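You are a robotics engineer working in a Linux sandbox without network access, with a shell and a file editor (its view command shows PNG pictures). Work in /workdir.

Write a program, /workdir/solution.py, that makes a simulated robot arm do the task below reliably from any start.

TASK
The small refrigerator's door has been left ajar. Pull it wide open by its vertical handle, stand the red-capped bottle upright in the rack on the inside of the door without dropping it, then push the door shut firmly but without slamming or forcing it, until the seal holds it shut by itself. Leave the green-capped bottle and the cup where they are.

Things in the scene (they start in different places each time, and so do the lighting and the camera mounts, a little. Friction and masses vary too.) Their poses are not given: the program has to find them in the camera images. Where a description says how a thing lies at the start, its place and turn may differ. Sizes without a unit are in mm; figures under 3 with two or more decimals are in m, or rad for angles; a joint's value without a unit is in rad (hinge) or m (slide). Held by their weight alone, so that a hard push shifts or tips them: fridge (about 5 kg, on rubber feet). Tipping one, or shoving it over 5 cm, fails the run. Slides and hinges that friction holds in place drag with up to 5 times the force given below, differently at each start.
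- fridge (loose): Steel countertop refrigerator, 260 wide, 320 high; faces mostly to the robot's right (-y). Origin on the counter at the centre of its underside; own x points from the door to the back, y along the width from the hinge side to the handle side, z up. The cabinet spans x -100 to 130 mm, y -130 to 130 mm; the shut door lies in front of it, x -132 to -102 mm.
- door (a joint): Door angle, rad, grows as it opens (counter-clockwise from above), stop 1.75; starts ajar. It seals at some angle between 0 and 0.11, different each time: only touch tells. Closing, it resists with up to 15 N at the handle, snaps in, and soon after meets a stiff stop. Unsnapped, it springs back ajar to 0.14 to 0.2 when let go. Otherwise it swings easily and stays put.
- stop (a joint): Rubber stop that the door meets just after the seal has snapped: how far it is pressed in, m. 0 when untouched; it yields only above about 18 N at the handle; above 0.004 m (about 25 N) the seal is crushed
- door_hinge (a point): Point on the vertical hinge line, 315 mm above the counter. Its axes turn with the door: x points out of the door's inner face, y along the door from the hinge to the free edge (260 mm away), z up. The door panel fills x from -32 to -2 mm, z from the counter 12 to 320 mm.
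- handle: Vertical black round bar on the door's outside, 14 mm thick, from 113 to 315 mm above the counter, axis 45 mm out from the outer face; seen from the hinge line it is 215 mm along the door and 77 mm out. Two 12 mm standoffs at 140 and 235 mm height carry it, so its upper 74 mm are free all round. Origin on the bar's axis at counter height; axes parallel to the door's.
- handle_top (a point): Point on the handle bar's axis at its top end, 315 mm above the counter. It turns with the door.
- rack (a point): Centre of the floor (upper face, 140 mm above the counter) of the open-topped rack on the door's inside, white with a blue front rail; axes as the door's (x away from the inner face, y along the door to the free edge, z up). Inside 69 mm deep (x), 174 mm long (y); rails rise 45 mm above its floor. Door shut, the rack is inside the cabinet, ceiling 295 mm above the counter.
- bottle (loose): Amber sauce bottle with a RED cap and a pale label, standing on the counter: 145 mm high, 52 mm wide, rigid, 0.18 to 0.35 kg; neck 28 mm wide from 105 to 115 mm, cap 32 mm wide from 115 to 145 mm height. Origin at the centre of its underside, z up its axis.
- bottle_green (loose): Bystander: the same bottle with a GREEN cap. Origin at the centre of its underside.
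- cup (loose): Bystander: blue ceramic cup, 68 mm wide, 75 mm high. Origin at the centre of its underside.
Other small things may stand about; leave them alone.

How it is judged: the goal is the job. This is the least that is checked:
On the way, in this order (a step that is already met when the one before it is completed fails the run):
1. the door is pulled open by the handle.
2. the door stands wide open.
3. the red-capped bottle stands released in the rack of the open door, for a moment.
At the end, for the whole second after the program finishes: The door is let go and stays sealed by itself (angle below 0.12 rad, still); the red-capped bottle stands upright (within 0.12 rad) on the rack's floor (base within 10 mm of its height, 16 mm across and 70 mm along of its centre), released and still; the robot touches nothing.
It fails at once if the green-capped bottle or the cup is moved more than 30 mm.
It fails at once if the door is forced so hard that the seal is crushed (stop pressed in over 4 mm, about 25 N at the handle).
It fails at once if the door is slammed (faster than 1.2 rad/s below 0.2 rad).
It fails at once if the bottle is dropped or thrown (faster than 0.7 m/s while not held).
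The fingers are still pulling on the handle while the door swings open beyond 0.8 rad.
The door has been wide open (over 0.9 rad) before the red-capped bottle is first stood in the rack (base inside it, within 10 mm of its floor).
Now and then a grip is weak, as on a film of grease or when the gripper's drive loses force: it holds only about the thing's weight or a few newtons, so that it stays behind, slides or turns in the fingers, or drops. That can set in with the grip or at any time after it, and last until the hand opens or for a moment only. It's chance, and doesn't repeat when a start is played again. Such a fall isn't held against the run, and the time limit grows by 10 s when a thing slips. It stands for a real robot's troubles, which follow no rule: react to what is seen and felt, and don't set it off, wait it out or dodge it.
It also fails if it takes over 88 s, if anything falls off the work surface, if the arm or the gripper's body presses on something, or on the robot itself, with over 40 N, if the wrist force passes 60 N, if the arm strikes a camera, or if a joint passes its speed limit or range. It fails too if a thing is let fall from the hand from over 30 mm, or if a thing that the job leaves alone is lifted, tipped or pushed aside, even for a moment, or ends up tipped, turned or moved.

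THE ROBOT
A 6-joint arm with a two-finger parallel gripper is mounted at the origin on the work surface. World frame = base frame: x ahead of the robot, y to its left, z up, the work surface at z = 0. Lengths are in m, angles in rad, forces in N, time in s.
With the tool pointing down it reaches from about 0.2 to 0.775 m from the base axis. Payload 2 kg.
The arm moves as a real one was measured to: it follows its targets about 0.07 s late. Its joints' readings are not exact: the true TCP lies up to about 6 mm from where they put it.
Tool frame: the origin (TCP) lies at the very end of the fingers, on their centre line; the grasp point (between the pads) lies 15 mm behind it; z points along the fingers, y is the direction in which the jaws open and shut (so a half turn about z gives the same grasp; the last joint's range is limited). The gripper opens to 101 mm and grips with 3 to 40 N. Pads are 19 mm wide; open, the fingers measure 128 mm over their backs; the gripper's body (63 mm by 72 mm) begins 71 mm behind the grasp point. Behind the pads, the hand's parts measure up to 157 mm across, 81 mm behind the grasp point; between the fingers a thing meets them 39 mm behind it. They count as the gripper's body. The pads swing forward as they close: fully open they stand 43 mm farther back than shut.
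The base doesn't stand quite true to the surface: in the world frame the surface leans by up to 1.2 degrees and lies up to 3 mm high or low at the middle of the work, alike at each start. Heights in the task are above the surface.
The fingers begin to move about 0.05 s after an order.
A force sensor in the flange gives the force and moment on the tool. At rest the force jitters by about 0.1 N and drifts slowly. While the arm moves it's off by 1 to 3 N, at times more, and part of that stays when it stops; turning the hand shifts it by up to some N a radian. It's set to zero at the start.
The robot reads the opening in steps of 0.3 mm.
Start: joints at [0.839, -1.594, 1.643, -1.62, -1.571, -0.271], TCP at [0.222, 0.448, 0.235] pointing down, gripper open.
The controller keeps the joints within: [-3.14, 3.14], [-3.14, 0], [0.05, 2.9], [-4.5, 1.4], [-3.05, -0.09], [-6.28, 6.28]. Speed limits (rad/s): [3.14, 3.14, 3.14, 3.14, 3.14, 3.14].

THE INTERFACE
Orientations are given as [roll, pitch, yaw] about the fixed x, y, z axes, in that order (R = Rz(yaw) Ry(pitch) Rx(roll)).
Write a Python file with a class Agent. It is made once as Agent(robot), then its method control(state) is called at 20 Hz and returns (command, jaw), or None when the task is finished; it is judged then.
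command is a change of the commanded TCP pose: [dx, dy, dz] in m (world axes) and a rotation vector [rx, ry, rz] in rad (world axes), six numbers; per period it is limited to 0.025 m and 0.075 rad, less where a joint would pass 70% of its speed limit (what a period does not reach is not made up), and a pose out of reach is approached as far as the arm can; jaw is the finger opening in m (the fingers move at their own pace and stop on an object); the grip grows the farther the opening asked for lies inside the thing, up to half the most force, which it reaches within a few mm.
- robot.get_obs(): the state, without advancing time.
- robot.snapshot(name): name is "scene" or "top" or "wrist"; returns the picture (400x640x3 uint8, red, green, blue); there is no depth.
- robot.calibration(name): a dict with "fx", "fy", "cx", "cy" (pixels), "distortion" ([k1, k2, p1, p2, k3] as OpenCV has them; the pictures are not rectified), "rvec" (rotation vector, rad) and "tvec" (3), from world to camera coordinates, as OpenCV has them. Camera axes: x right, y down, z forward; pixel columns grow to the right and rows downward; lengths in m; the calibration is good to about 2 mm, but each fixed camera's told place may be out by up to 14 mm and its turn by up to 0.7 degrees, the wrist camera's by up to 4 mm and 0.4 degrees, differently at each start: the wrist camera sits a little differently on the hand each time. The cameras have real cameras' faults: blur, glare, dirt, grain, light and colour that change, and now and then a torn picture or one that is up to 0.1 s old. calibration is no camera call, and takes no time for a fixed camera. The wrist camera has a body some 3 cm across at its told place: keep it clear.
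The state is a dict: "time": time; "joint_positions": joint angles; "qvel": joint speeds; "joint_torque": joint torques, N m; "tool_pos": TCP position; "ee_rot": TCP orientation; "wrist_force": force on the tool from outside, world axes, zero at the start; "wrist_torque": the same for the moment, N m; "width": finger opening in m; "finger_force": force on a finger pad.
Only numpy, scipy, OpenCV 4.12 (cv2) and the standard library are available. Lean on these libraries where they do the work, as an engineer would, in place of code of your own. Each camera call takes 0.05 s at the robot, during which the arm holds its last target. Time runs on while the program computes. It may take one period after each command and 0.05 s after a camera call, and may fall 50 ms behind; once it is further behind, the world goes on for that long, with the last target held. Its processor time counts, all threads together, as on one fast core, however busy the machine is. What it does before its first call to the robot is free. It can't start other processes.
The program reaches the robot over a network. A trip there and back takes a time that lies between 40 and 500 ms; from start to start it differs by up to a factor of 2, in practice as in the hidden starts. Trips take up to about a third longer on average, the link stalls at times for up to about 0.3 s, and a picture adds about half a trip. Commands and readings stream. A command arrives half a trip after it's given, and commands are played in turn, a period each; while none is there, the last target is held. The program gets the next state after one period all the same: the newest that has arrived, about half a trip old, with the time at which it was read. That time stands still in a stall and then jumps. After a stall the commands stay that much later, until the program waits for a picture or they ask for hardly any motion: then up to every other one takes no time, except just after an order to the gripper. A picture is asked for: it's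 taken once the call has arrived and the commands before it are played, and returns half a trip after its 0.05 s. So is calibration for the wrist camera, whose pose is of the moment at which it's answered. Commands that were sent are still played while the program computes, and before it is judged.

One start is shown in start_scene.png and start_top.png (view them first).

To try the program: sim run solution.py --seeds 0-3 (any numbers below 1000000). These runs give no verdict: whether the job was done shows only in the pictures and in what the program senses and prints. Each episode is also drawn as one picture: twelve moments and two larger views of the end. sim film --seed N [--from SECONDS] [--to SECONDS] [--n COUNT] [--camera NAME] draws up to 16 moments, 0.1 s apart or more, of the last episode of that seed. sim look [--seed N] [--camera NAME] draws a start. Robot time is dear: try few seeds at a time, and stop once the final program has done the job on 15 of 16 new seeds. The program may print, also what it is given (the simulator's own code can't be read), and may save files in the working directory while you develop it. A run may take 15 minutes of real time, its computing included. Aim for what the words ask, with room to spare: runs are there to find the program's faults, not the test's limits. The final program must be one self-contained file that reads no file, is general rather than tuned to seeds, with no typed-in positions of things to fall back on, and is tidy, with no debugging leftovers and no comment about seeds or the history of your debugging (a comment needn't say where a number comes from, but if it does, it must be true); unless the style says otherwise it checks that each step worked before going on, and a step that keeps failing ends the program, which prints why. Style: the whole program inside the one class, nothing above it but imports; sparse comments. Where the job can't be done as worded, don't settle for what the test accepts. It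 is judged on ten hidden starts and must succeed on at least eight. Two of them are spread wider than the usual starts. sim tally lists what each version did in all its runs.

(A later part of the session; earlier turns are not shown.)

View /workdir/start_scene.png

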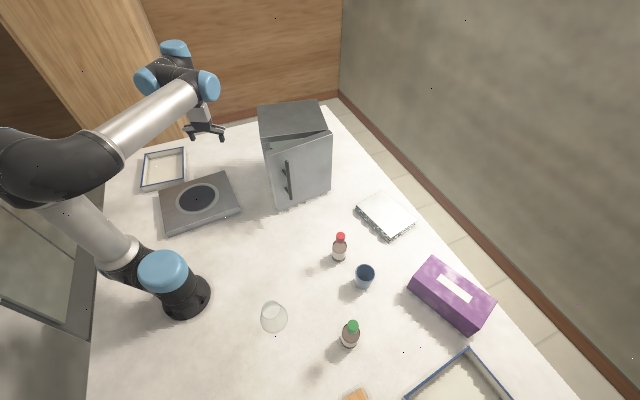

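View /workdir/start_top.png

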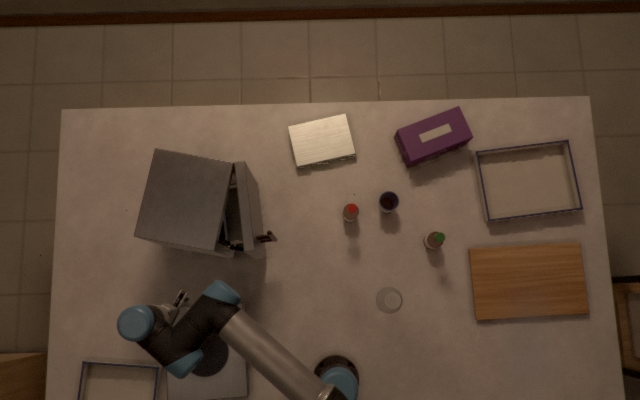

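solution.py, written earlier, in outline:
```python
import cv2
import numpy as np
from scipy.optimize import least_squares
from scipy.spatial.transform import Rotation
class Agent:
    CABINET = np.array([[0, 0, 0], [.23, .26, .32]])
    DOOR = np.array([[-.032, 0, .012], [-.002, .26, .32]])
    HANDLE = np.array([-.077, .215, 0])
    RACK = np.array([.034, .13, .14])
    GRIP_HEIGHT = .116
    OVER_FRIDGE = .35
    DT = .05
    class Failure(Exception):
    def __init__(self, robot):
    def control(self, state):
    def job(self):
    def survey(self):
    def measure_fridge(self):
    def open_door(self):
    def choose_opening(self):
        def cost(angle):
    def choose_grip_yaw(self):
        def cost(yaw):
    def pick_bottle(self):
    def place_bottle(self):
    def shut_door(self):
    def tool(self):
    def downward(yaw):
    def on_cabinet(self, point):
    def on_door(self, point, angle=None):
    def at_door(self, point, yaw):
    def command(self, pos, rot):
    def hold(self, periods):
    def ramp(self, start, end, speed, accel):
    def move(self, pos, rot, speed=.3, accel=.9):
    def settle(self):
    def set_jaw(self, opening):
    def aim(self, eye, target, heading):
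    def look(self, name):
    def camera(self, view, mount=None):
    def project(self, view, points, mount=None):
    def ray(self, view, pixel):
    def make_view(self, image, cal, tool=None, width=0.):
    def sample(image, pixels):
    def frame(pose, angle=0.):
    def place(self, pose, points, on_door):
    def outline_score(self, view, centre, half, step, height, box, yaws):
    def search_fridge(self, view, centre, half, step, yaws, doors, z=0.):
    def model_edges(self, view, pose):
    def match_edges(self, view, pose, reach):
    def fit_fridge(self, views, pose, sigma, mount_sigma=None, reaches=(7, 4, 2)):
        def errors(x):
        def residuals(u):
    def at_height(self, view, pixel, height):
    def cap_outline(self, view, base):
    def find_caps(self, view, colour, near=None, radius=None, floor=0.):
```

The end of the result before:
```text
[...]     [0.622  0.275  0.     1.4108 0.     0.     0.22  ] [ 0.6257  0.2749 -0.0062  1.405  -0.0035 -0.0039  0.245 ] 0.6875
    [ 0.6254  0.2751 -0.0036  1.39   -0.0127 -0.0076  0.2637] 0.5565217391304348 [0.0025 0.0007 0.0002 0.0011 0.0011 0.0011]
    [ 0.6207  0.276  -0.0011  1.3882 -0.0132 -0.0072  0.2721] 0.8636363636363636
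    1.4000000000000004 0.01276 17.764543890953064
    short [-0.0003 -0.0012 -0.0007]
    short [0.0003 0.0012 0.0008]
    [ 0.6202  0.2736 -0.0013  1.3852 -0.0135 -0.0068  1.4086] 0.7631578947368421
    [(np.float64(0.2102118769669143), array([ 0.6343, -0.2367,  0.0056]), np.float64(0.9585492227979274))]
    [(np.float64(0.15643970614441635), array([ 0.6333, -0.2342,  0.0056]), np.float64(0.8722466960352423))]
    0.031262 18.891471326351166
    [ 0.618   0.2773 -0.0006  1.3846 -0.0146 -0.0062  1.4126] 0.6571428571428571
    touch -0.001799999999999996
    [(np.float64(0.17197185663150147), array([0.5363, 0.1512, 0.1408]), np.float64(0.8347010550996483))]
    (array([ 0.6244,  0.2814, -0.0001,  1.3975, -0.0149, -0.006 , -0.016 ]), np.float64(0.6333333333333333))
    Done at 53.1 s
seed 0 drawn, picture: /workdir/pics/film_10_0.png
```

```bash
cd /workdir; cat > an.py <<'E'
import pickle,sys,numpy as np,cv2
from solution import *
np.set_printoptions(precision=3,suppress=True,linewidth=200)
def load(s): return pickle.load(open(f'd/r{s}.pkl','rb'))
def shots(s,out='m.png',sel=None,cols=3):
    log,sh=load(s);A=Agent(None);o=[]
    for n,t,v,P,m in sh:
        if n!='wrist': continue
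        A.mount=m;im=v['image'][:,:,::-1].copy()
        for a in A.model_edges(v,P)[2]: cv2.circle(im,tuple(np.round(a.mean(0)*16).astype(int)),12,(0,255,0),-1,cv2.LINE_AA,4)
        cv2.putText(im,'%d: %.1f'%(len(o),t),(5,390),0,.6,(0,255,255),2);o.append(im)
    if sel: o=[o[k] for k in sel]
    while len(o)%cols:o.append(o[0]*0)
    cv2.imwrite(out,np.vstack([np.hstack(o[k:k+cols]) for k in range(0,len(o),cols)]))
def trace(s,t0,t1,step=1):
    log,sh=load(s)
    for st,p,R,j,P,nm in log[::step]:
        if t0<=st['time']<=t1:
            F=Agent.frame(P,P[6]);F0=Agent.frame(P)
            print('%.2f'%st['time'],'th %.3f'%P[6],'z %.4f'%st['tool_pos'][2],'err',np.round((st['tool_pos']-p)@F*1000,1),'F',np.round(st['wrist_force']@F,1),'w %.1f ff %.1f'%(st['width']*1000,st['finger_force']),nm)
def phases(s):
    log,sh=load(s);last=None
    for st,p,R,j,P,nm in log:
        if nm!=last: print('%.1f %s'%(st['time'],nm),end='; ')
        last=nm
    print()
if __name__=='__main__': eval(sys.argv[1])
E
python3 an.py "shots(0),phases(0)"; python3 an.py "trace(0,9,16,3)"; python3 an.py "trace(0,24,35,3)";python3 an.py "trace(0,37,52,3)"
```

View /workdir/m.png

View /workdir/pics/film_10_0.png

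```text
0.0 measure_fridge/move; 1.4 measure_fridge/aim/move; 2.7 measure_fridge/aim/settle/hold; 2.9 measure_fridge/aim/move; 4.8 measure_fridge/aim/settle/hold; 5.0 open_door/move; 6.3 open_door/settle/hold; 6.5 open_door/move; 7.7 open_door/settle/hold; 7.9 open_door/set_jaw/hold; 8.4 open_door; 11.3 open_door/settle/hold; 12.1 open_door/set_jaw/hold; 12.7 open_door/move; 14.1 open_door/settle/hold; 14.9 pick_bottle/move; 16.7 pick_bottle/settle/hold; 17.0 pick_bottle/move; 18.1 pick_bottle/settle/hold; 18.3 pick_bottle/move; 19.4 pick_bottle/settle/hold; 19.6 pick_bottle/set_jaw/hold; 20.1 pick_bottle/move; 21.8 place_bottle/move; 24.8 place_bottle/settle/hold; 25.2 place_bottle/move; 26.6 place_bottle/settle/hold; 26.9 place_bottle/hold; 27.5 place_bottle; 29.8 place_bottle/hold; 30.0 place_bottle/set_jaw/hold; 30.6 place_bottle/move; 31.2 place_bottle/settle/hold; 31.6 shut_door/move; 33.1 shut_door; 36.6 shut_door/settle/hold; 36.9 shut_door/hold; 37.1 shut_door; 51.1 shut_door/move; 51.9 shut_door/aim/move; 52.6 shut_door/aim/settle/hold; 52.9 ; 
9.14 th 0.514 z 0.2822 err [28.6  8.2  0.2] F [-5.  -2.7  2.5] w 12.8 ff 17.8 open_door
9.28 th 0.588 z 0.2823 err [31.2  8.9  0.1] F [-5.  -0.8  2.3] w 12.8 ff 17.7 open_door
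9.44 th 0.663 z 0.2825 err [29.4  8.6  0. ] F [-4.1  1.4  2. ] w 12.8 ff 17.7 open_door
9.59 th 0.737 z 0.2827 err [29.3  8.7 -0. ] F [-5.3  2.2  1.4] w 12.8 ff 17.7 open_door
9.74 th 0.811 z 0.2829 err [29.3  8.9 -0.1] F [-4.3  4.1  0.1] w 12.8 ff 17.7 open_door
9.89 th 0.886 z 0.2831 err [29.3  9.  -0.2] F [-3.6  6.7 -0.2] w 12.8 ff 17.6 open_door
10.03 th 0.960 z 0.2832 err [30.2  9.3 -0.2] F [-2.3  5.4 -2.4] w 12.8 ff 17.6 open_door
10.18 th 1.034 z 0.2834 err [30.2  9.4 -0.3] F [-2.7  7.3 -2.2] w 12.8 ff 17.5 open_door
10.34 th 1.109 z 0.2836 err [29.2  9.4 -0.3] F [-2.5  9.2 -3.5] w 12.8 ff 17.5 open_door
10.48 th 1.183 z 0.2837 err [30.1  9.7 -0.4] F [-2.2  8.9 -3.5] w 12.8 ff 17.5 open_door
10.64 th 1.257 z 0.2838 err [29.3  9.4 -0.5] F [-2.7  9.1 -5.1] w 12.8 ff 17.6 open_door
10.79 th 1.320 z 0.2839 err [26.7  8.8 -0.6] F [ 0.   9.4 -5.7] w 12.8 ff 17.7 open_door
10.94 th 1.364 z 0.2840 err [20.4  7.3 -0.7] F [-0.8  8.  -7.2] w 12.8 ff 17.7 open_door
11.09 th 1.391 z 0.2840 err [13.3  5.4 -0.8] F [-0.4  8.7 -7.1] w 12.8 ff 17.7 open_door
11.22 th 1.400 z 0.2840 err [ 7.1  3.6 -0.8] F [-0.1  8.1 -7.2] w 12.8 ff 17.8 open_door
11.38 th 1.400 z 0.2841 err [ 1.4  1.8 -0.8] F [ 0.2  8.5 -6.6] w 12.8 ff 17.8 open_door/settle/hold
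11.54 th 1.400 z 0.2841 err [-0.1  1.2 -0.8] F [-0.1  8.4 -7.2] w 12.8 ff 17.8 open_door/settle/hold
11.69 th 1.400 z 0.2841 err [-0.1  1.2 -0.7] F [-0.3  8.1 -7.3] w 12.8 ff 17.8 open_door/settle/hold
11.84 th 1.400 z 0.2841 err [-0.1  1.2 -0.7] F [-0.5  8.2 -7.4] w 12.8 ff 17.8 open_door/settle/hold
11.98 th 1.400 z 0.2841 err [-0.1  1.2 -0.7] F [-0.6  8.  -7.3] w 12.8 ff 17.8 open_door/settle/hold
12.14 th 1.400 z 0.2841 err [0. 0. 0.] F [-0.5  8.1 -7.5] w 12.8 ff 17.8 open_door/set_jaw/hold
12.28 th 1.400 z 0.2841 err [-0. -0.  0.] F [-0.6  8.2 -7.5] w 12.8 ff 17.8 open_door/set_jaw/hold
12.44 th 1.400 z 0.2848 err [ 0.1 -1.2  0.7] F [ 2.1  0.2 -0.2] w 29.7 ff 0.0 open_door/set_jaw/hold
12.58 th 1.400 z 0.2849 err [ 0.1 -1.2  0.8] F [ 1.6  0.2 -0.3] w 44.0 ff 0.0 open_door/set_jaw/hold
12.72 th 1.400 z 0.2849 err [ 0.1 -1.1 -3.3] F [ 1.8  0.2 -0.6] w 44.0 ff 0.0 open_door/move
12.88 th 1.400 z 0.2854 err [  0.1  -0.7 -23.9] F [ 1.8  0.3 -0.9] w 44.0 ff 0.0 open_door/move
13.04 th 1.400 z 0.2982 err [  0.2  -0.4 -37.6] F [ 0.6  0.4 -1.5] w 44.0 ff 0.0 open_door/move
13.18 th 1.400 z 0.3244 err [  0.   -0.8 -20.5] F [ 1.4 -0.1  0.5] w 44.0 ff 0.0 open_door/move
13.32 th 1.400 z 0.3424 err [-9.  -1.5 -4.8] F [1.6 0.8 0.3] w 44.0 ff 0.0 open_door/move
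13.47 th 1.400 z 0.3460 err [-33.6  -2.4  -8.5] F [ 1.2  0.  -0.6] w 44.0 ff 0.0 open_door/move
13.63 th 1.400 z 0.3504 err [-54.9  -3.2 -14.5] F [ 0.1  1.  -1.8] w 44.0 ff 0.0 open_door/move
13.78 th 1.400 z 0.3595 err [-57.5  -3.3 -15. ] F [0.8 0.2 0.3] w 44.0 ff 0.0 open_door/move
13.94 th 1.400 z 0.3706 err [-36.7  -2.6  -9.1] F [ 3.3  0.5 -0.5] w 44.0 ff 0.0 open_door/move
14.09 th 1.400 z 0.3784 err [-11.6  -1.7  -2.1] F [2.9 0.3 0.5] w 44.0 ff 0.0 open_door/settle/hold
14.24 th 1.400 z 0.3814 err [-0.4 -1.3  1. ] F [ 1.9  0.3 -0.1] w 44.0 ff 0.0 open_door/settle/hold
14.39 th 1.400 z 0.3812 err [ 0.2 -1.2  0.8] F [ 1.2  0.3 -0.4] w 44.0 ff 0.0 open_door/settle/hold
14.54 th 1.400 z 0.3811 err [ 0.1 -1.2  0.8] F [ 1.1  0.4 -0.3] w 44.0 ff 0.0 open_door/settle/hold
14.69 th 1.400 z 0.3811 err [ 0.1 -1.2  0.8] F [ 1.1  0.4 -0.4] w 44.0 ff 0.0 open_door/settle/hold
14.84 th 1.400 z 0.3811 err [ 0.1 -1.2  0.8] F [ 1.1  0.5 -0.4] w 44.0 ff 0.0 open_door/settle/hold
15.18 th 1.409 z 0.3811 err [ 7.6 -6.6  0.9] F [ 1.2  0.2 -0.2] w 44.0 ff 0.0 pick_bottle/move
15.32 th 1.409 z 0.3808 err [ 26.3 -22.7   3.4] F [ 3.2 -0.6 -0.4] w 58.7 ff 0.0 pick_bottle/move
15.48 th 1.409 z 0.3790 err [ 41.5 -35.9   5.3] F [ 4.  -0.   0.8] w 61.9 ff 0.0 pick_bottle/move
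15.62 th 1.409 z 0.3759 err [ 45.6 -39.6   5.8] F [ 2.4 -0.1 -0.5] w 61.9 ff 0.0 pick_bottle/move
15.78 th 1.409 z 0.3721 err [ 43.7 -37.9   5.4] F [ 4.8  1.  -0.7] w 61.9 ff 0.0 pick_bottle/move
15.93 th 1.409 z 0.3688 err [ 45.6 -39.5   5.7] F [ 5.8  1.9 -2. ] w 61.9 ff 0.0 pick_bottle/move
24.06 th 1.409 z 0.3247 err [ 10.4 130.4  -0.1] F [ 8.4 12.3 -3.6] w 31.3 ff 18.7 place_bottle/move
24.30 th 1.409 z 0.3241 err [  8.3 103.6  -0.1] F [ 7.4 11.8 -2.8] w 31.3 ff 18.7 place_bottle/move
24.45 th 1.409 z 0.3238 err [  8.9 111.1  -0.1] F [ 8.9 14.1 -2.6] w 31.3 ff 18.7 place_bottle/move
24.60 th 1.409 z 0.3234 err [ 7.3 91.9 -0.1] F [ 8.  11.9 -1.4] w 31.3 ff 18.7 place_bottle/move
24.73 th 1.409 z 0.3230 err [ 5.1 64.3 -0.1] F [ 8.8 11.9 -2.4] w 31.3 ff 18.7 place_bottle/move
24.89 th 1.409 z 0.3225 err [ 2.4 28.7 -0.2] F [ 8.  10.7 -3. ] w 31.3 ff 18.7 place_bottle/settle/hold
25.05 th 1.409 z 0.3222 err [ 0.7  7.1 -0.3] F [ 7.7 11.2 -2.5] w 31.3 ff 18.7 place_bottle/settle/hold
25.20 th 1.413 z 0.3222 err [ 0.8  0.2 -0.1] F [ 7.9 11.2 -2.7] w 31.3 ff 18.7 place_bottle/move
25.57 th 1.413 z 0.3222 err [10.5  1.2  3.3] F [ 7.8 11.9 -3. ] w 31.3 ff 18.7 place_bottle/move
25.72 th 1.413 z 0.3203 err [17.9  1.9  5.9] F [ 9.7 11.4 -1. ] w 31.3 ff 18.7 place_bottle/move
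25.78 th 1.413 z 0.3186 err [15.3  1.6  6.1] F [ 9.5 11.1 -1.3] w 31.3 ff 18.7 place_bottle/move
26.02 th 1.413 z 0.3142 err [ 2.7  0.4 12.7] F [ 7.6 11.5 -1.3] w 31.3 ff 18.7 place_bottle/move
26.18 th 1.413 z 0.3134 err [ 0.3  0.  23.7] F [ 7.5 11.7 -2. ] w 31.3 ff 18.7 place_bottle/move
26.30 th 1.413 z 0.3074 err [-0.1 -0.  29.5] F [ 7.6 11.3 -2.7] w 31.3 ff 18.7 place_bottle/move
26.47 th 1.413 z 0.2943 err [ 0.   0.  27.5] F [ 6.9 11.6 -1.8] w 31.3 ff 18.7 place_bottle/move
26.62 th 1.413 z 0.2826 err [ 0.1  0.  16.8] F [ 8.2 11.7 -2.3] w 31.3 ff 18.7 place_bottle/settle/hold
26.77 th 1.413 z 0.2709 err [0.1 0.  5.1] F [ 7.3 11.9 -2.3] w 31.3 ff 18.7 place_bottle/settle/hold
26.92 th 1.413 z 0.2655 err [ 0.2  0.1 -0.3] F [ 7.9 11.9 -2.3] w 31.3 ff 18.7 place_bottle/hold
27.41 th 1.413 z 0.2656 err [ 0.1  0.  -0.2] F [ 7.8 11.9 -1.9] w 31.3 ff 18.7 place_bottle/hold
27.54 th 1.413 z 0.2656 err [0.1 0.  0.4] F [ 7.7 11.7 -2.1] w 31.3 ff 18.7 place_bottle
27.70 th 1.413 z 0.2653 err [0.1 0.  1.1] F [ 7.7 11.7 -2.1] w 31.3 ff 18.7 place_bottle
27.86 th 1.413 z 0.2644 err [0.1 0.  1. ] F [ 8.  11.8 -2. ] w 31.3 ff 18.7 place_bottle
28.01 th 1.413 z 0.2635 err [0.1 0.  1. ] F [ 8.2 11.9 -1.9] w 31.3 ff 18.7 place_bottle
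28.16 th 1.413 z 0.2626 err [0.1 0.  1. ] F [ 7.9 11.4 -1.9] w 31.3 ff 18.7 place_bottle
28.31 th 1.413 z 0.2617 err [0.1 0.  1. ] F [ 8.1 11.5 -1.9] w 31.3 ff 18.7 place_bottle
28.42 th 1.413 z 0.2610 err [0.1 0.  1.3] F [ 8.  11.4 -1.5] w 31.3 ff 18.7 place_bottle
28.42 th 1.413 z 0.2610 err [0.1 0.  2.2] F [ 8.  11.4 -1.5] w 31.3 ff 18.7 place_bottle
28.76 th 1.413 z 0.2602 err [0.1 0.  2.2] F [ 7.3 11.2 -1.7] w 31.3 ff 18.7 place_bottle
28.90 th 1.413 z 0.2595 err [0.1 0.  2.4] F [ 7.6 11.6 -1.8] w 31.3 ff 18.7 place_bottle
29.05 th 1.413 z 0.2585 err [0.1 0.  2.4] F [ 7.8 11.4 -1.9] w 31.3 ff 18.7 place_bottle
29.21 th 1.413 z 0.2576 err [0.1 0.  2.3] F [ 7.5 11.9 -2. ] w 31.3 ff 18.7 place_bottle
29.36 th 1.413 z 0.2567 err [0.1 0.  2.3] F [ 7.5 11.7 -1.8] w 31.3 ff 18.7 place_bottle
29.50 th 1.413 z 0.2558 err [0.1 0.  2.4] F [ 7.7 11.4 -2. ] w 31.3 ff 18.7 place_bottle
29.63 th 1.413 z 0.2550 err [0.1 0.  2.5] F [ 7.8 11.6 -2.6] w 31.3 ff 18.7 place_bottle
29.81 th 1.413 z 0.2544 err [-0.1  0.   2.1] F [ 8.4 11.7  4.1] w 31.3 ff 19.2 place_bottle/hold
29.96 th 1.413 z 0.2540 err [-0.3  0.   1.7] F [ 8.9 12.7 10.1] w 31.3 ff 19.8 place_bottle/set_jaw/hold
30.11 th 1.413 z 0.2537 err [-0.5  0.   1.4] F [ 9.2 14.1 16.2] w 31.3 ff 20.3 place_bottle/set_jaw/hold
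30.15 th 1.413 z 0.2537 err [-0.6  0.   1.4] F [ 9.4 13.9 16.4] w 31.3 ff 20.4 place_bottle/set_jaw/hold
30.40 th 1.413 z 0.2523 err [ 0.  0. -0.] F [ 7.2 11.2  0.1] w 53.3 ff 0.0 place_bottle/set_jaw/hold
30.56 th 1.413 z 0.2522 err [ 0. -0. -1.] F [ 7.2 11.4 -0.1] w 56.1 ff 0.0 place_bottle/move
30.71 th 1.413 z 0.2522 err [  0.   -0.  -16.1] F [ 7.1 11.3 -0.2] w 56.1 ff 0.0 place_bottle/move
30.86 th 1.413 z 0.2528 err [  0.1   0.  -48.7] F [ 7.3 11.3 -0.7] w 56.1 ff 0.0 place_bottle/move
31.01 th 1.413 z 0.2644 err [  0.2   0.  -70.2] F [ 7.5 11.1 -2.1] w 56.1 ff 0.0 place_bottle/move
31.16 th 1.413 z 0.2942 err [  0.1   0.  -55.5] F [ 8.4 10.9 -1.8] w 56.1 ff 0.0 place_bottle/move
31.28 th 1.413 z 0.3247 err [ -0.2  -0.1 -26. ] F [ 7.6 10.  -0.7] w 56.1 ff 0.0 place_bottle/settle/hold
31.44 th 1.413 z 0.3470 err [-0.2 -0.1 -3.8] F [ 7.7 11.7  0.4] w 56.1 ff 0.0 place_bottle/settle/hold
31.61 th 1.413 z 0.3508 err [ 0.7 -0.8  0.1] F [ 8.  11.3 -0.6] w 56.1 ff 0.0 shut_door/move
31.82 th 1.413 z 0.3507 err [ 12.3 -12.9   0.7] F [ 7.8 11.4 -0.5] w 56.1 ff 0.0 shut_door/move
32.09 th 1.413 z 0.3507 err [ 37.5 -39.5   2.2] F [ 8.1 11.1 -0.8] w 56.1 ff 0.0 shut_door/move
32.24 th 1.413 z 0.3506 err [ 60.1 -63.3   3.6] F [ 8.9 10.1 -1.2] w 38.3 ff 0.0 shut_door/move
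32.39 th 1.413 z 0.3499 err [ 56.4 -59.6   3.4] F [ 8.8  9.9 -0.7] w 19.1 ff 0.0 shut_door/move
32.53 th 1.413 z 0.3489 err [ 31.6 -33.4   2.9] F [ 7.2 11.3 -0.5] w 1.3 ff 0.0 shut_door/move
32.68 th 1.413 z 0.3479 err [ 9.1 -9.5 13.7] F [ 7.5 11.4  0.2] w -0.0 ff 0.0 shut_door/move
32.84 th 1.413 z 0.3474 err [ 0.1 -0.2 26.8] F [ 8.2 11.8  0.1] w -0.0 ff 0.0 shut_door/move
32.99 th 1.413 z 0.3401 err [-0.2  0.  33.2] F [ 7.9 11.4  0.5] w -0.0 ff 0.0 shut_door/move
33.14 th 1.452 z 0.3262 err [-0.5  1.8 23.5] F [ 7.3 10.1 -1. ] w -0.0 ff 0.0 shut_door
33.29 th 1.443 z 0.3124 err [-2.7  1.4  9.7] F [7.9 9.9 0.3] w -0.0 ff 0.0 shut_door
33.43 th 1.422 z 0.3031 err [-7.4  0.3  0.4] F [ 7.4 12.2 -0. ] w -0.0 ff 0.0 shut_door
33.59 th 1.391 z 0.3026 err [-13.4  -2.7  -0.1] F [ 7.1 11.7 -0.6] w -0.0 ff 0.0 shut_door
33.74 th 1.349 z 0.3026 err [-19.7  -4.3  -0.1] F [ 6.4 11.8 -1.1] w -0.0 ff 0.0 shut_door
33.88 th 1.295 z 0.3026 err [-26.5  -6.1  -0. ] F [ 4.2 12.   0. ] w 0.0 ff 0.5 shut_door
34.04 th 1.231 z 0.3025 err [-32.2  -8.   -0. ] F [ 3.4 10.9  0.4] w 0.0 ff 0.5 shut_door
34.17 th 1.158 z 0.3024 err [-39.2 -10.3   0. ] F [ 3.5 11.7 -0.4] w 0.0 ff 0.5 shut_door
34.34 th 1.084 z 0.3023 err [-41.  -10.9   0. ] F [ 2.  10.3 -0.6] w 0.0 ff 0.5 shut_door
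34.39 th 1.011 z 0.3022 err [-52.6 -15.5   0. ] F [ 2.2 11.6 -1. ] w 0.0 ff 0.5 shut_door
34.63 th 0.937 z 0.3019 err [-42.6 -11.6   0.1] F [ 2.5 10.3  0. ] w 0.0 ff 0.5 shut_door
34.79 th 0.864 z 0.3017 err [-41.7 -11.2   0.1] F [1.1 9.1 0.1] w 0.0 ff 0.5 shut_door
34.94 th 0.790 z 0.3015 err [-41.7 -11.2   0.1] F [ 0.9  9.1 -1. ] w 0.0 ff 0.5 shut_door
37.04 th 0.250 z 0.2987 err [-0.1 -0.1  0. ] F [-0.9  3.8 -0. ] w 0.0 ff 0.3 shut_door/hold
37.18 th 0.248 z 0.2987 err [-0.6 -0.2  0. ] F [-0.8  3.8  0.1] w 0.0 ff 0.3 shut_door
37.33 th 0.245 z 0.2987 err [-1.2 -0.3  0. ] F [-1.1  3.8  0. ] w 0.0 ff 0.4 shut_door
37.48 th 0.242 z 0.2987 err [-1.2 -0.3  0. ] F [-1.5  3.7  0.1] w 0.0 ff 0.4 shut_door
37.62 th 0.239 z 0.2987 err [-1.2 -0.3  0. ] F [-1.8  3.9 -0.3] w 0.0 ff 0.4 shut_door
37.79 th 0.235 z 0.2987 err [-1.1 -0.3  0. ] F [-1.6  4.2  0.3] w 0.0 ff 0.4 shut_door
37.94 th 0.232 z 0.2987 err [-1.1 -0.3  0. ] F [-1.2  4.2  0.2] w 0.0 ff 0.4 shut_door
38.09 th 0.229 z 0.2987 err [-1.1 -0.3  0. ] F [-1.2  4.2 -0.1] w 0.0 ff 0.4 shut_door
38.24 th 0.226 z 0.2987 err [-1.1 -0.3  0. ] F [-2.2  3.6  0.1] w 0.0 ff 0.4 shut_door
38.38 th 0.223 z 0.2987 err [-1.2 -0.3  0. ] F [-1.7  3.3  0.1] w 0.0 ff 0.4 shut_door
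38.53 th 0.220 z 0.2987 err [-1.2 -0.3  0. ] F [-1.1  3.5 -0. ] w 0.0 ff 0.4 shut_door
38.69 th 0.217 z 0.2986 err [-1.1 -0.3  0. ] F [-1.   3.6 -0.7] w 0.0 ff 0.4 shut_door
38.81 th 0.214 z 0.2986 err [-1.3 -0.3  0. ] F [-1.3  3.7 -0.6] w 0.0 ff 0.4 shut_door
38.99 th 0.210 z 0.2986 err [-1.3 -0.3  0. ] F [-0.6  3.5 -0.5] w 0.0 ff 0.4 shut_door
39.14 th 0.207 z 0.2986 err [-1.6 -0.4  0. ] F [-0.1  3.7 -0.3] w 0.0 ff 0.4 shut_door
39.29 th 0.204 z 0.2986 err [-1.5 -0.3  0. ] F [-0.9  3.9 -0.5] w 0.0 ff 0.4 shut_door
39.44 th 0.201 z 0.2986 err [-1.6 -0.3  0. ] F [-0.9  3.6 -0.1] w 0.0 ff 0.4 shut_door
39.58 th 0.198 z 0.2986 err [-1.6 -0.4  0. ] F [-0.6  3.8 -0.2] w 0.0 ff 0.4 shut_door
39.73 th 0.195 z 0.2986 err [-1.6 -0.4  0. ] F [-0.6  3.5  0.1] w 0.0 ff 0.4 shut_door
39.89 th 0.192 z 0.2986 err [-1.5 -0.3  0. ] F [-0.6  3.7  0.2] w 0.0 ff 0.4 shut_door
40.04 th 0.189 z 0.2985 err [-1.6 -0.3  0. ] F [-0.5  3.6 -0.4] w 0.0 ff 0.4 shut_door
40.17 th 0.185 z 0.2985 err [-1.6 -0.4  0. ] F [-0.6  3.5 -0.1] w 0.0 ff 0.4 shut_door
40.34 th 0.182 z 0.2985 err [-1.5 -0.3  0. ] F [-1.1  3.7 -0.4] w 0.0 ff 0.4 shut_door
40.49 th 0.179 z 0.2985 err [-1.5 -0.3  0. ] F [-0.7  3.6 -0.2] w 0.0 ff 0.4 shut_door
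40.64 th 0.176 z 0.2985 err [-1.5 -0.3  0. ] F [-0.4  3.6  0.2] w 0.0 ff 0.4 shut_door
40.79 th 0.173 z 0.2985 err [-1.6 -0.4  0. ] F [-0.4  3.8 -0.1] w 0.0 ff 0.4 shut_door
40.94 th 0.170 z 0.2985 err [-1.6 -0.3  0. ] F [-0.5  4.5  0.2] w 0.0 ff 0.4 shut_door
41.09 th 0.167 z 0.2985 err [-1.5 -0.3  0. ] F [-0.9  4.1  0.3] w 0.0 ff 0.4 shut_door
41.24 th 0.164 z 0.2984 err [-1.5 -0.3 -0. ] F [-0.8  3.3 -0.3] w 0.0 ff 0.4 shut_door
41.39 th 0.160 z 0.2984 err [-1.6 -0.4  0. ] F [-1.9  3.1 -0. ] w 0.0 ff 0.9 shut_door
41.52 th 0.157 z 0.2984 err [-1.7 -0.4  0. ] F [-1.7  3.6 -0.2] w -0.0 ff 0.9 shut_door
41.69 th 0.154 z 0.2984 err [-1.6 -0.4  0. ] F [-1.6  3.7 -0.2] w -0.0 ff 0.9 shut_door
41.84 th 0.151 z 0.2984 err [-1.6 -0.4  0. ] F [-2.   3.6 -0.2] w -0.0 ff 0.9 shut_door
41.99 th 0.148 z 0.2984 err [-1.7 -0.4  0. ] F [-2.1  3.  -0.1] w -0.0 ff 0.9 shut_door
42.14 th 0.145 z 0.2984 err [-1.7 -0.4  0. ] F [-2.3  2.9 -0.7] w -0.0 ff 0.9 shut_door
42.29 th 0.142 z 0.2984 err [-1.7 -0.4  0. ] F [-2.7  2.8 -0.4] w -0.0 ff 0.9 shut_door
42.44 th 0.139 z 0.2984 err [-1.7 -0.4  0. ] F [-2.7  2.9  0.1] w -0.0 ff 0.9 shut_door
42.59 th 0.135 z 0.2984 err [-1.7 -0.4  0. ] F [-2.7  2.7  0.2] w -0.0 ff 0.9 shut_door
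42.72 th 0.132 z 0.2983 err [-1.8 -0.4  0. ] F [-2.4  2.3 -0.2] w -0.0 ff 0.9 shut_door
42.88 th 0.129 z 0.2983 err [-1.7 -0.4  0. ] F [-2.1  2.3  0.1] w -0.0 ff 0.9 shut_door
43.04 th 0.126 z 0.2983 err [-1.7 -0.4  0. ] F [-2.2  2.6  0.1] w -0.0 ff 0.9 shut_door
43.17 th 0.123 z 0.2983 err [-1.8 -0.5  0. ] F [-2.5  2.   0.1] w -0.0 ff 0.9 shut_door
43.34 th 0.120 z 0.2983 err [-1.7 -0.4  0. ] F [-2.1  2.4 -0.1] w -0.0 ff 0.9 shut_door
43.49 th 0.117 z 0.2983 err [-1.7 -0.5  0. ] F [-2.   2.4 -0.2] w -0.0 ff 0.9 shut_door
43.64 th 0.114 z 0.2983 err [-1.7 -0.5  0. ] F [-2.3  2.3  0.2] w -0.0 ff 0.9 shut_door
43.78 th 0.110 z 0.2983 err [-1.7 -0.5  0. ] F [-2.1  2.7  0.2] w -0.0 ff 0.9 shut_door
43.88 th 0.107 z 0.2983 err [-2.  -0.5  0. ] F [-2.5  2.1 -0.2] w -0.0 ff 0.9 shut_door
44.09 th 0.104 z 0.2982 err [-1.7 -0.5  0. ] F [-2.8  1.9 -0.5] w -0.0 ff 1.0 shut_door
44.23 th 0.101 z 0.2983 err [-1.7 -0.5  0.1] F [-2.8  1.8 -0.4] w -0.0 ff 1.0 shut_door
44.38 th 0.098 z 0.2982 err [-1.7 -0.5  0. ] F [-2.9  2.3 -0.8] w -0.0 ff 1.0 shut_door
44.54 th 0.095 z 0.2982 err [-1.7 -0.5  0.1] F [-2.6  1.8 -0.6] w -0.0 ff 1.0 shut_door
44.69 th 0.092 z 0.2982 err [-1.7 -0.5  0.1] F [-2.5  2.1 -0.3] w -0.0 ff 1.0 shut_door
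44.84 th 0.089 z 0.2982 err [-1.7 -0.5  0. ] F [-2.7  2.  -0.4] w -0.0 ff 1.1 shut_door
44.99 th 0.085 z 0.2982 err [-1.8 -0.5  0.1] F [-4.5  1.4  0. ] w -0.0 ff 1.8 shut_door
45.14 th 0.082 z 0.2982 err [-2.  -0.6  0.1] F [-6.7  1.7  0.7] w -0.0 ff 2.7 shut_door
45.29 th 0.079 z 0.2982 err [-2.2 -0.6  0.1] F [-8.3  1.9  1.3] w -0.0 ff 3.8 shut_door
45.44 th 0.076 z 0.2982 err [-2.2 -0.6  0.1] F [-7.8  1.6  0.9] w -0.0 ff 3.3 shut_door
45.56 th 0.073 z 0.2982 err [-2.3 -0.6  0.1] F [-7.1  1.5  0.8] w -0.0 ff 2.9 shut_door
45.74 th 0.070 z 0.2982 err [-2.  -0.6  0.1] F [-5.4  1.4  0.7] w -0.0 ff 2.3 shut_door
45.87 th 0.067 z 0.2981 err [-2.1 -0.6  0.1] F [-4.7  1.2  0.4] w -0.0 ff 2.1 shut_door
46.04 th 0.064 z 0.2981 err [-1.8 -0.6  0.1] F [-3.8  0.7 -0.1] w -0.0 ff 1.7 shut_door
46.19 th 0.060 z 0.2981 err [-1.8 -0.6  0. ] F [-3.3  1.3 -0.1] w -0.0 ff 1.2 shut_door
46.34 th 0.057 z 0.2981 err [-1.7 -0.5  0. ] F [-2.4  1.9 -0.5] w -0.0 ff 0.9 shut_door
46.48 th 0.054 z 0.2980 err [-1.7 -0.4  0. ] F [-2.1  2.6 -0.9] w -0.0 ff 0.6 shut_door
46.64 th 0.051 z 0.2980 err [-1.5 -0.3  0. ] F [-1.4  2.6 -0.3] w -0.0 ff 0.3 shut_door
46.77 th 0.048 z 0.2980 err [-1.8 -0.4  0. ] F [-3.7  2.7  0.6] w -0.0 ff 1.4 shut_door
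46.92 th 0.045 z 0.2980 err [-2.1 -0.4  0.1] F [-6.9  2.8  2.1] w -0.0 ff 3.2 shut_door
47.08 th 0.042 z 0.2981 err [-2.4 -0.5  0.1] F [-10.3   3.2   3.3] w 0.0 ff 4.9 shut_door
47.23 th 0.039 z 0.2981 err [-2.8 -0.5  0.1] F [-13.3   3.2   4.3] w 0.0 ff 6.5 shut_door
47.39 th 0.035 z 0.2981 err [-3.1 -0.6  0.2] F [-15.3   4.2   5.8] w 0.0 ff 7.5 shut_door
47.53 th 0.032 z 0.2981 err [-3.1 -0.4  0.1] F [-16.6   5.    5.9] w 0.0 ff 7.9 shut_door
47.69 th 0.029 z 0.2981 err [-3.  -0.3  0.2] F [-17.1   6.1   7.1] w 0.0 ff 8.2 shut_door
47.84 th 0.026 z 0.2981 err [-3.1 -0.2  0.2] F [-17.3   6.8   7.5] w 0.0 ff 8.4 shut_door
47.99 th 0.023 z 0.2981 err [-3.1 -0.2  0.2] F [-17.3   6.7   7.7] w 0.0 ff 8.5 shut_door
48.14 th 0.020 z 0.2981 err [-3.1 -0.1  0.2] F [-18.1   8.    7.9] w 0.0 ff 8.6 shut_door
48.29 th 0.017 z 0.2981 err [-3.1 -0.1  0.2] F [-18.4   8.1   8.4] w 0.0 ff 8.7 shut_door
48.44 th 0.014 z 0.2981 err [-3.1 -0.1  0.2] F [-18.3   8.2   8.6] w 0.0 ff 8.8 shut_door
48.59 th 0.010 z 0.2981 err [-3.1 -0.   0.2] F [-18.7   8.5   8.9] w 0.0 ff 8.8 shut_door
48.73 th 0.007 z 0.2981 err [-3.2 -0.   0.2] F [-18.1   8.5   8.9] w 0.0 ff 8.8 shut_door
48.89 th 0.004 z 0.2981 err [-3.1  0.   0.2] F [-18.    8.6   9. ] w 0.0 ff 8.9 shut_door
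49.04 th 0.001 z 0.2981 err [-3.1  0.   0.2] F [-18.    8.6   9.4] w 0.0 ff 8.9 shut_door
49.19 th -0.002 z 0.2980 err [-3.1  0.   0.2] F [-18.2   9.6   9.5] w 0.0 ff 8.9 shut_door
49.34 th -0.005 z 0.2980 err [-3.1  0.   0.2] F [-18.2   9.1   9.7] w 0.0 ff 8.9 shut_door
49.49 th -0.008 z 0.2980 err [-3.1  0.   0.2] F [-18.6   8.9   9.3] w 0.0 ff 8.9 shut_door
49.62 th -0.011 z 0.2980 err [-3.2  0.   0.2] F [-18.5   8.8   8.7] w 0.0 ff 8.9 shut_door
49.78 th -0.015 z 0.2980 err [-3.2  0.1  0.2] F [-18.6   9.    9.2] w 0.0 ff 9.0 shut_door
49.94 th -0.018 z 0.2980 err [-3.1  0.1  0.2] F [-19.1   8.6   9.3] w 0.0 ff 9.0 shut_door
50.08 th -0.021 z 0.2980 err [-3.2  0.   0.2] F [-18.7   8.3   8.9] w 0.0 ff 9.0 shut_door
50.24 th -0.024 z 0.2979 err [-3.1  0.1  0.2] F [-18.7   8.9   9.3] w 0.0 ff 9.0 shut_door
50.39 th -0.027 z 0.2980 err [-3.1  0.1  0.2] F [-18.5   8.5   9.2] w 0.0 ff 9.0 shut_door
50.54 th -0.030 z 0.2979 err [-3.1  0.1  0.2] F [-18.6   8.9   8.7] w 0.0 ff 9.0 shut_door
50.69 th -0.033 z 0.2979 err [-3.1  0.1  0.2] F [-18.5   8.5   9. ] w 0.0 ff 9.0 shut_door
50.73 th -0.036 z 0.2979 err [-3.6 -0.   0.2] F [-18.8   8.8   9.3] w 0.0 ff 9.0 shut_door
50.99 th -0.040 z 0.2979 err [-3.1  0.1  0.2] F [-18.7   8.7   9.2] w 0.0 ff 9.0 shut_door
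51.13 th -0.041 z 0.2979 err [0.9 0.2 0.2] F [-19.3   9.2   8.9] w 0.0 ff 9.0 shut_door/move
51.29 th -0.041 z 0.2979 err [9.  0.3 0.2] F [-18.3   9.3   9.3] w 0.0 ff 9.0 shut_door/move
51.43 th -0.041 z 0.2977 err [ 8.1  0.3 -4. ] F [ 0.8  2.3 -0.6] w 0.0 ff 0.0 shut_door/move
51.58 th -0.041 z 0.2978 err [  1.8   0.  -24.9] F [ 0.3  2.  -0.3] w -0.0 ff 0.0 shut_door/move
51.74 th -0.041 z 0.3026 err [ -0.1   0.2 -46.2] F [-0.4  2.3 -1.8] w -0.0 ff 0.0 shut_door/move
51.88 th -0.041 z 0.3223 err [ -0.    0.1 -35.5] F [-0.7  3.4 -2. ] w -0.0 ff 0.0 shut_door/move
```

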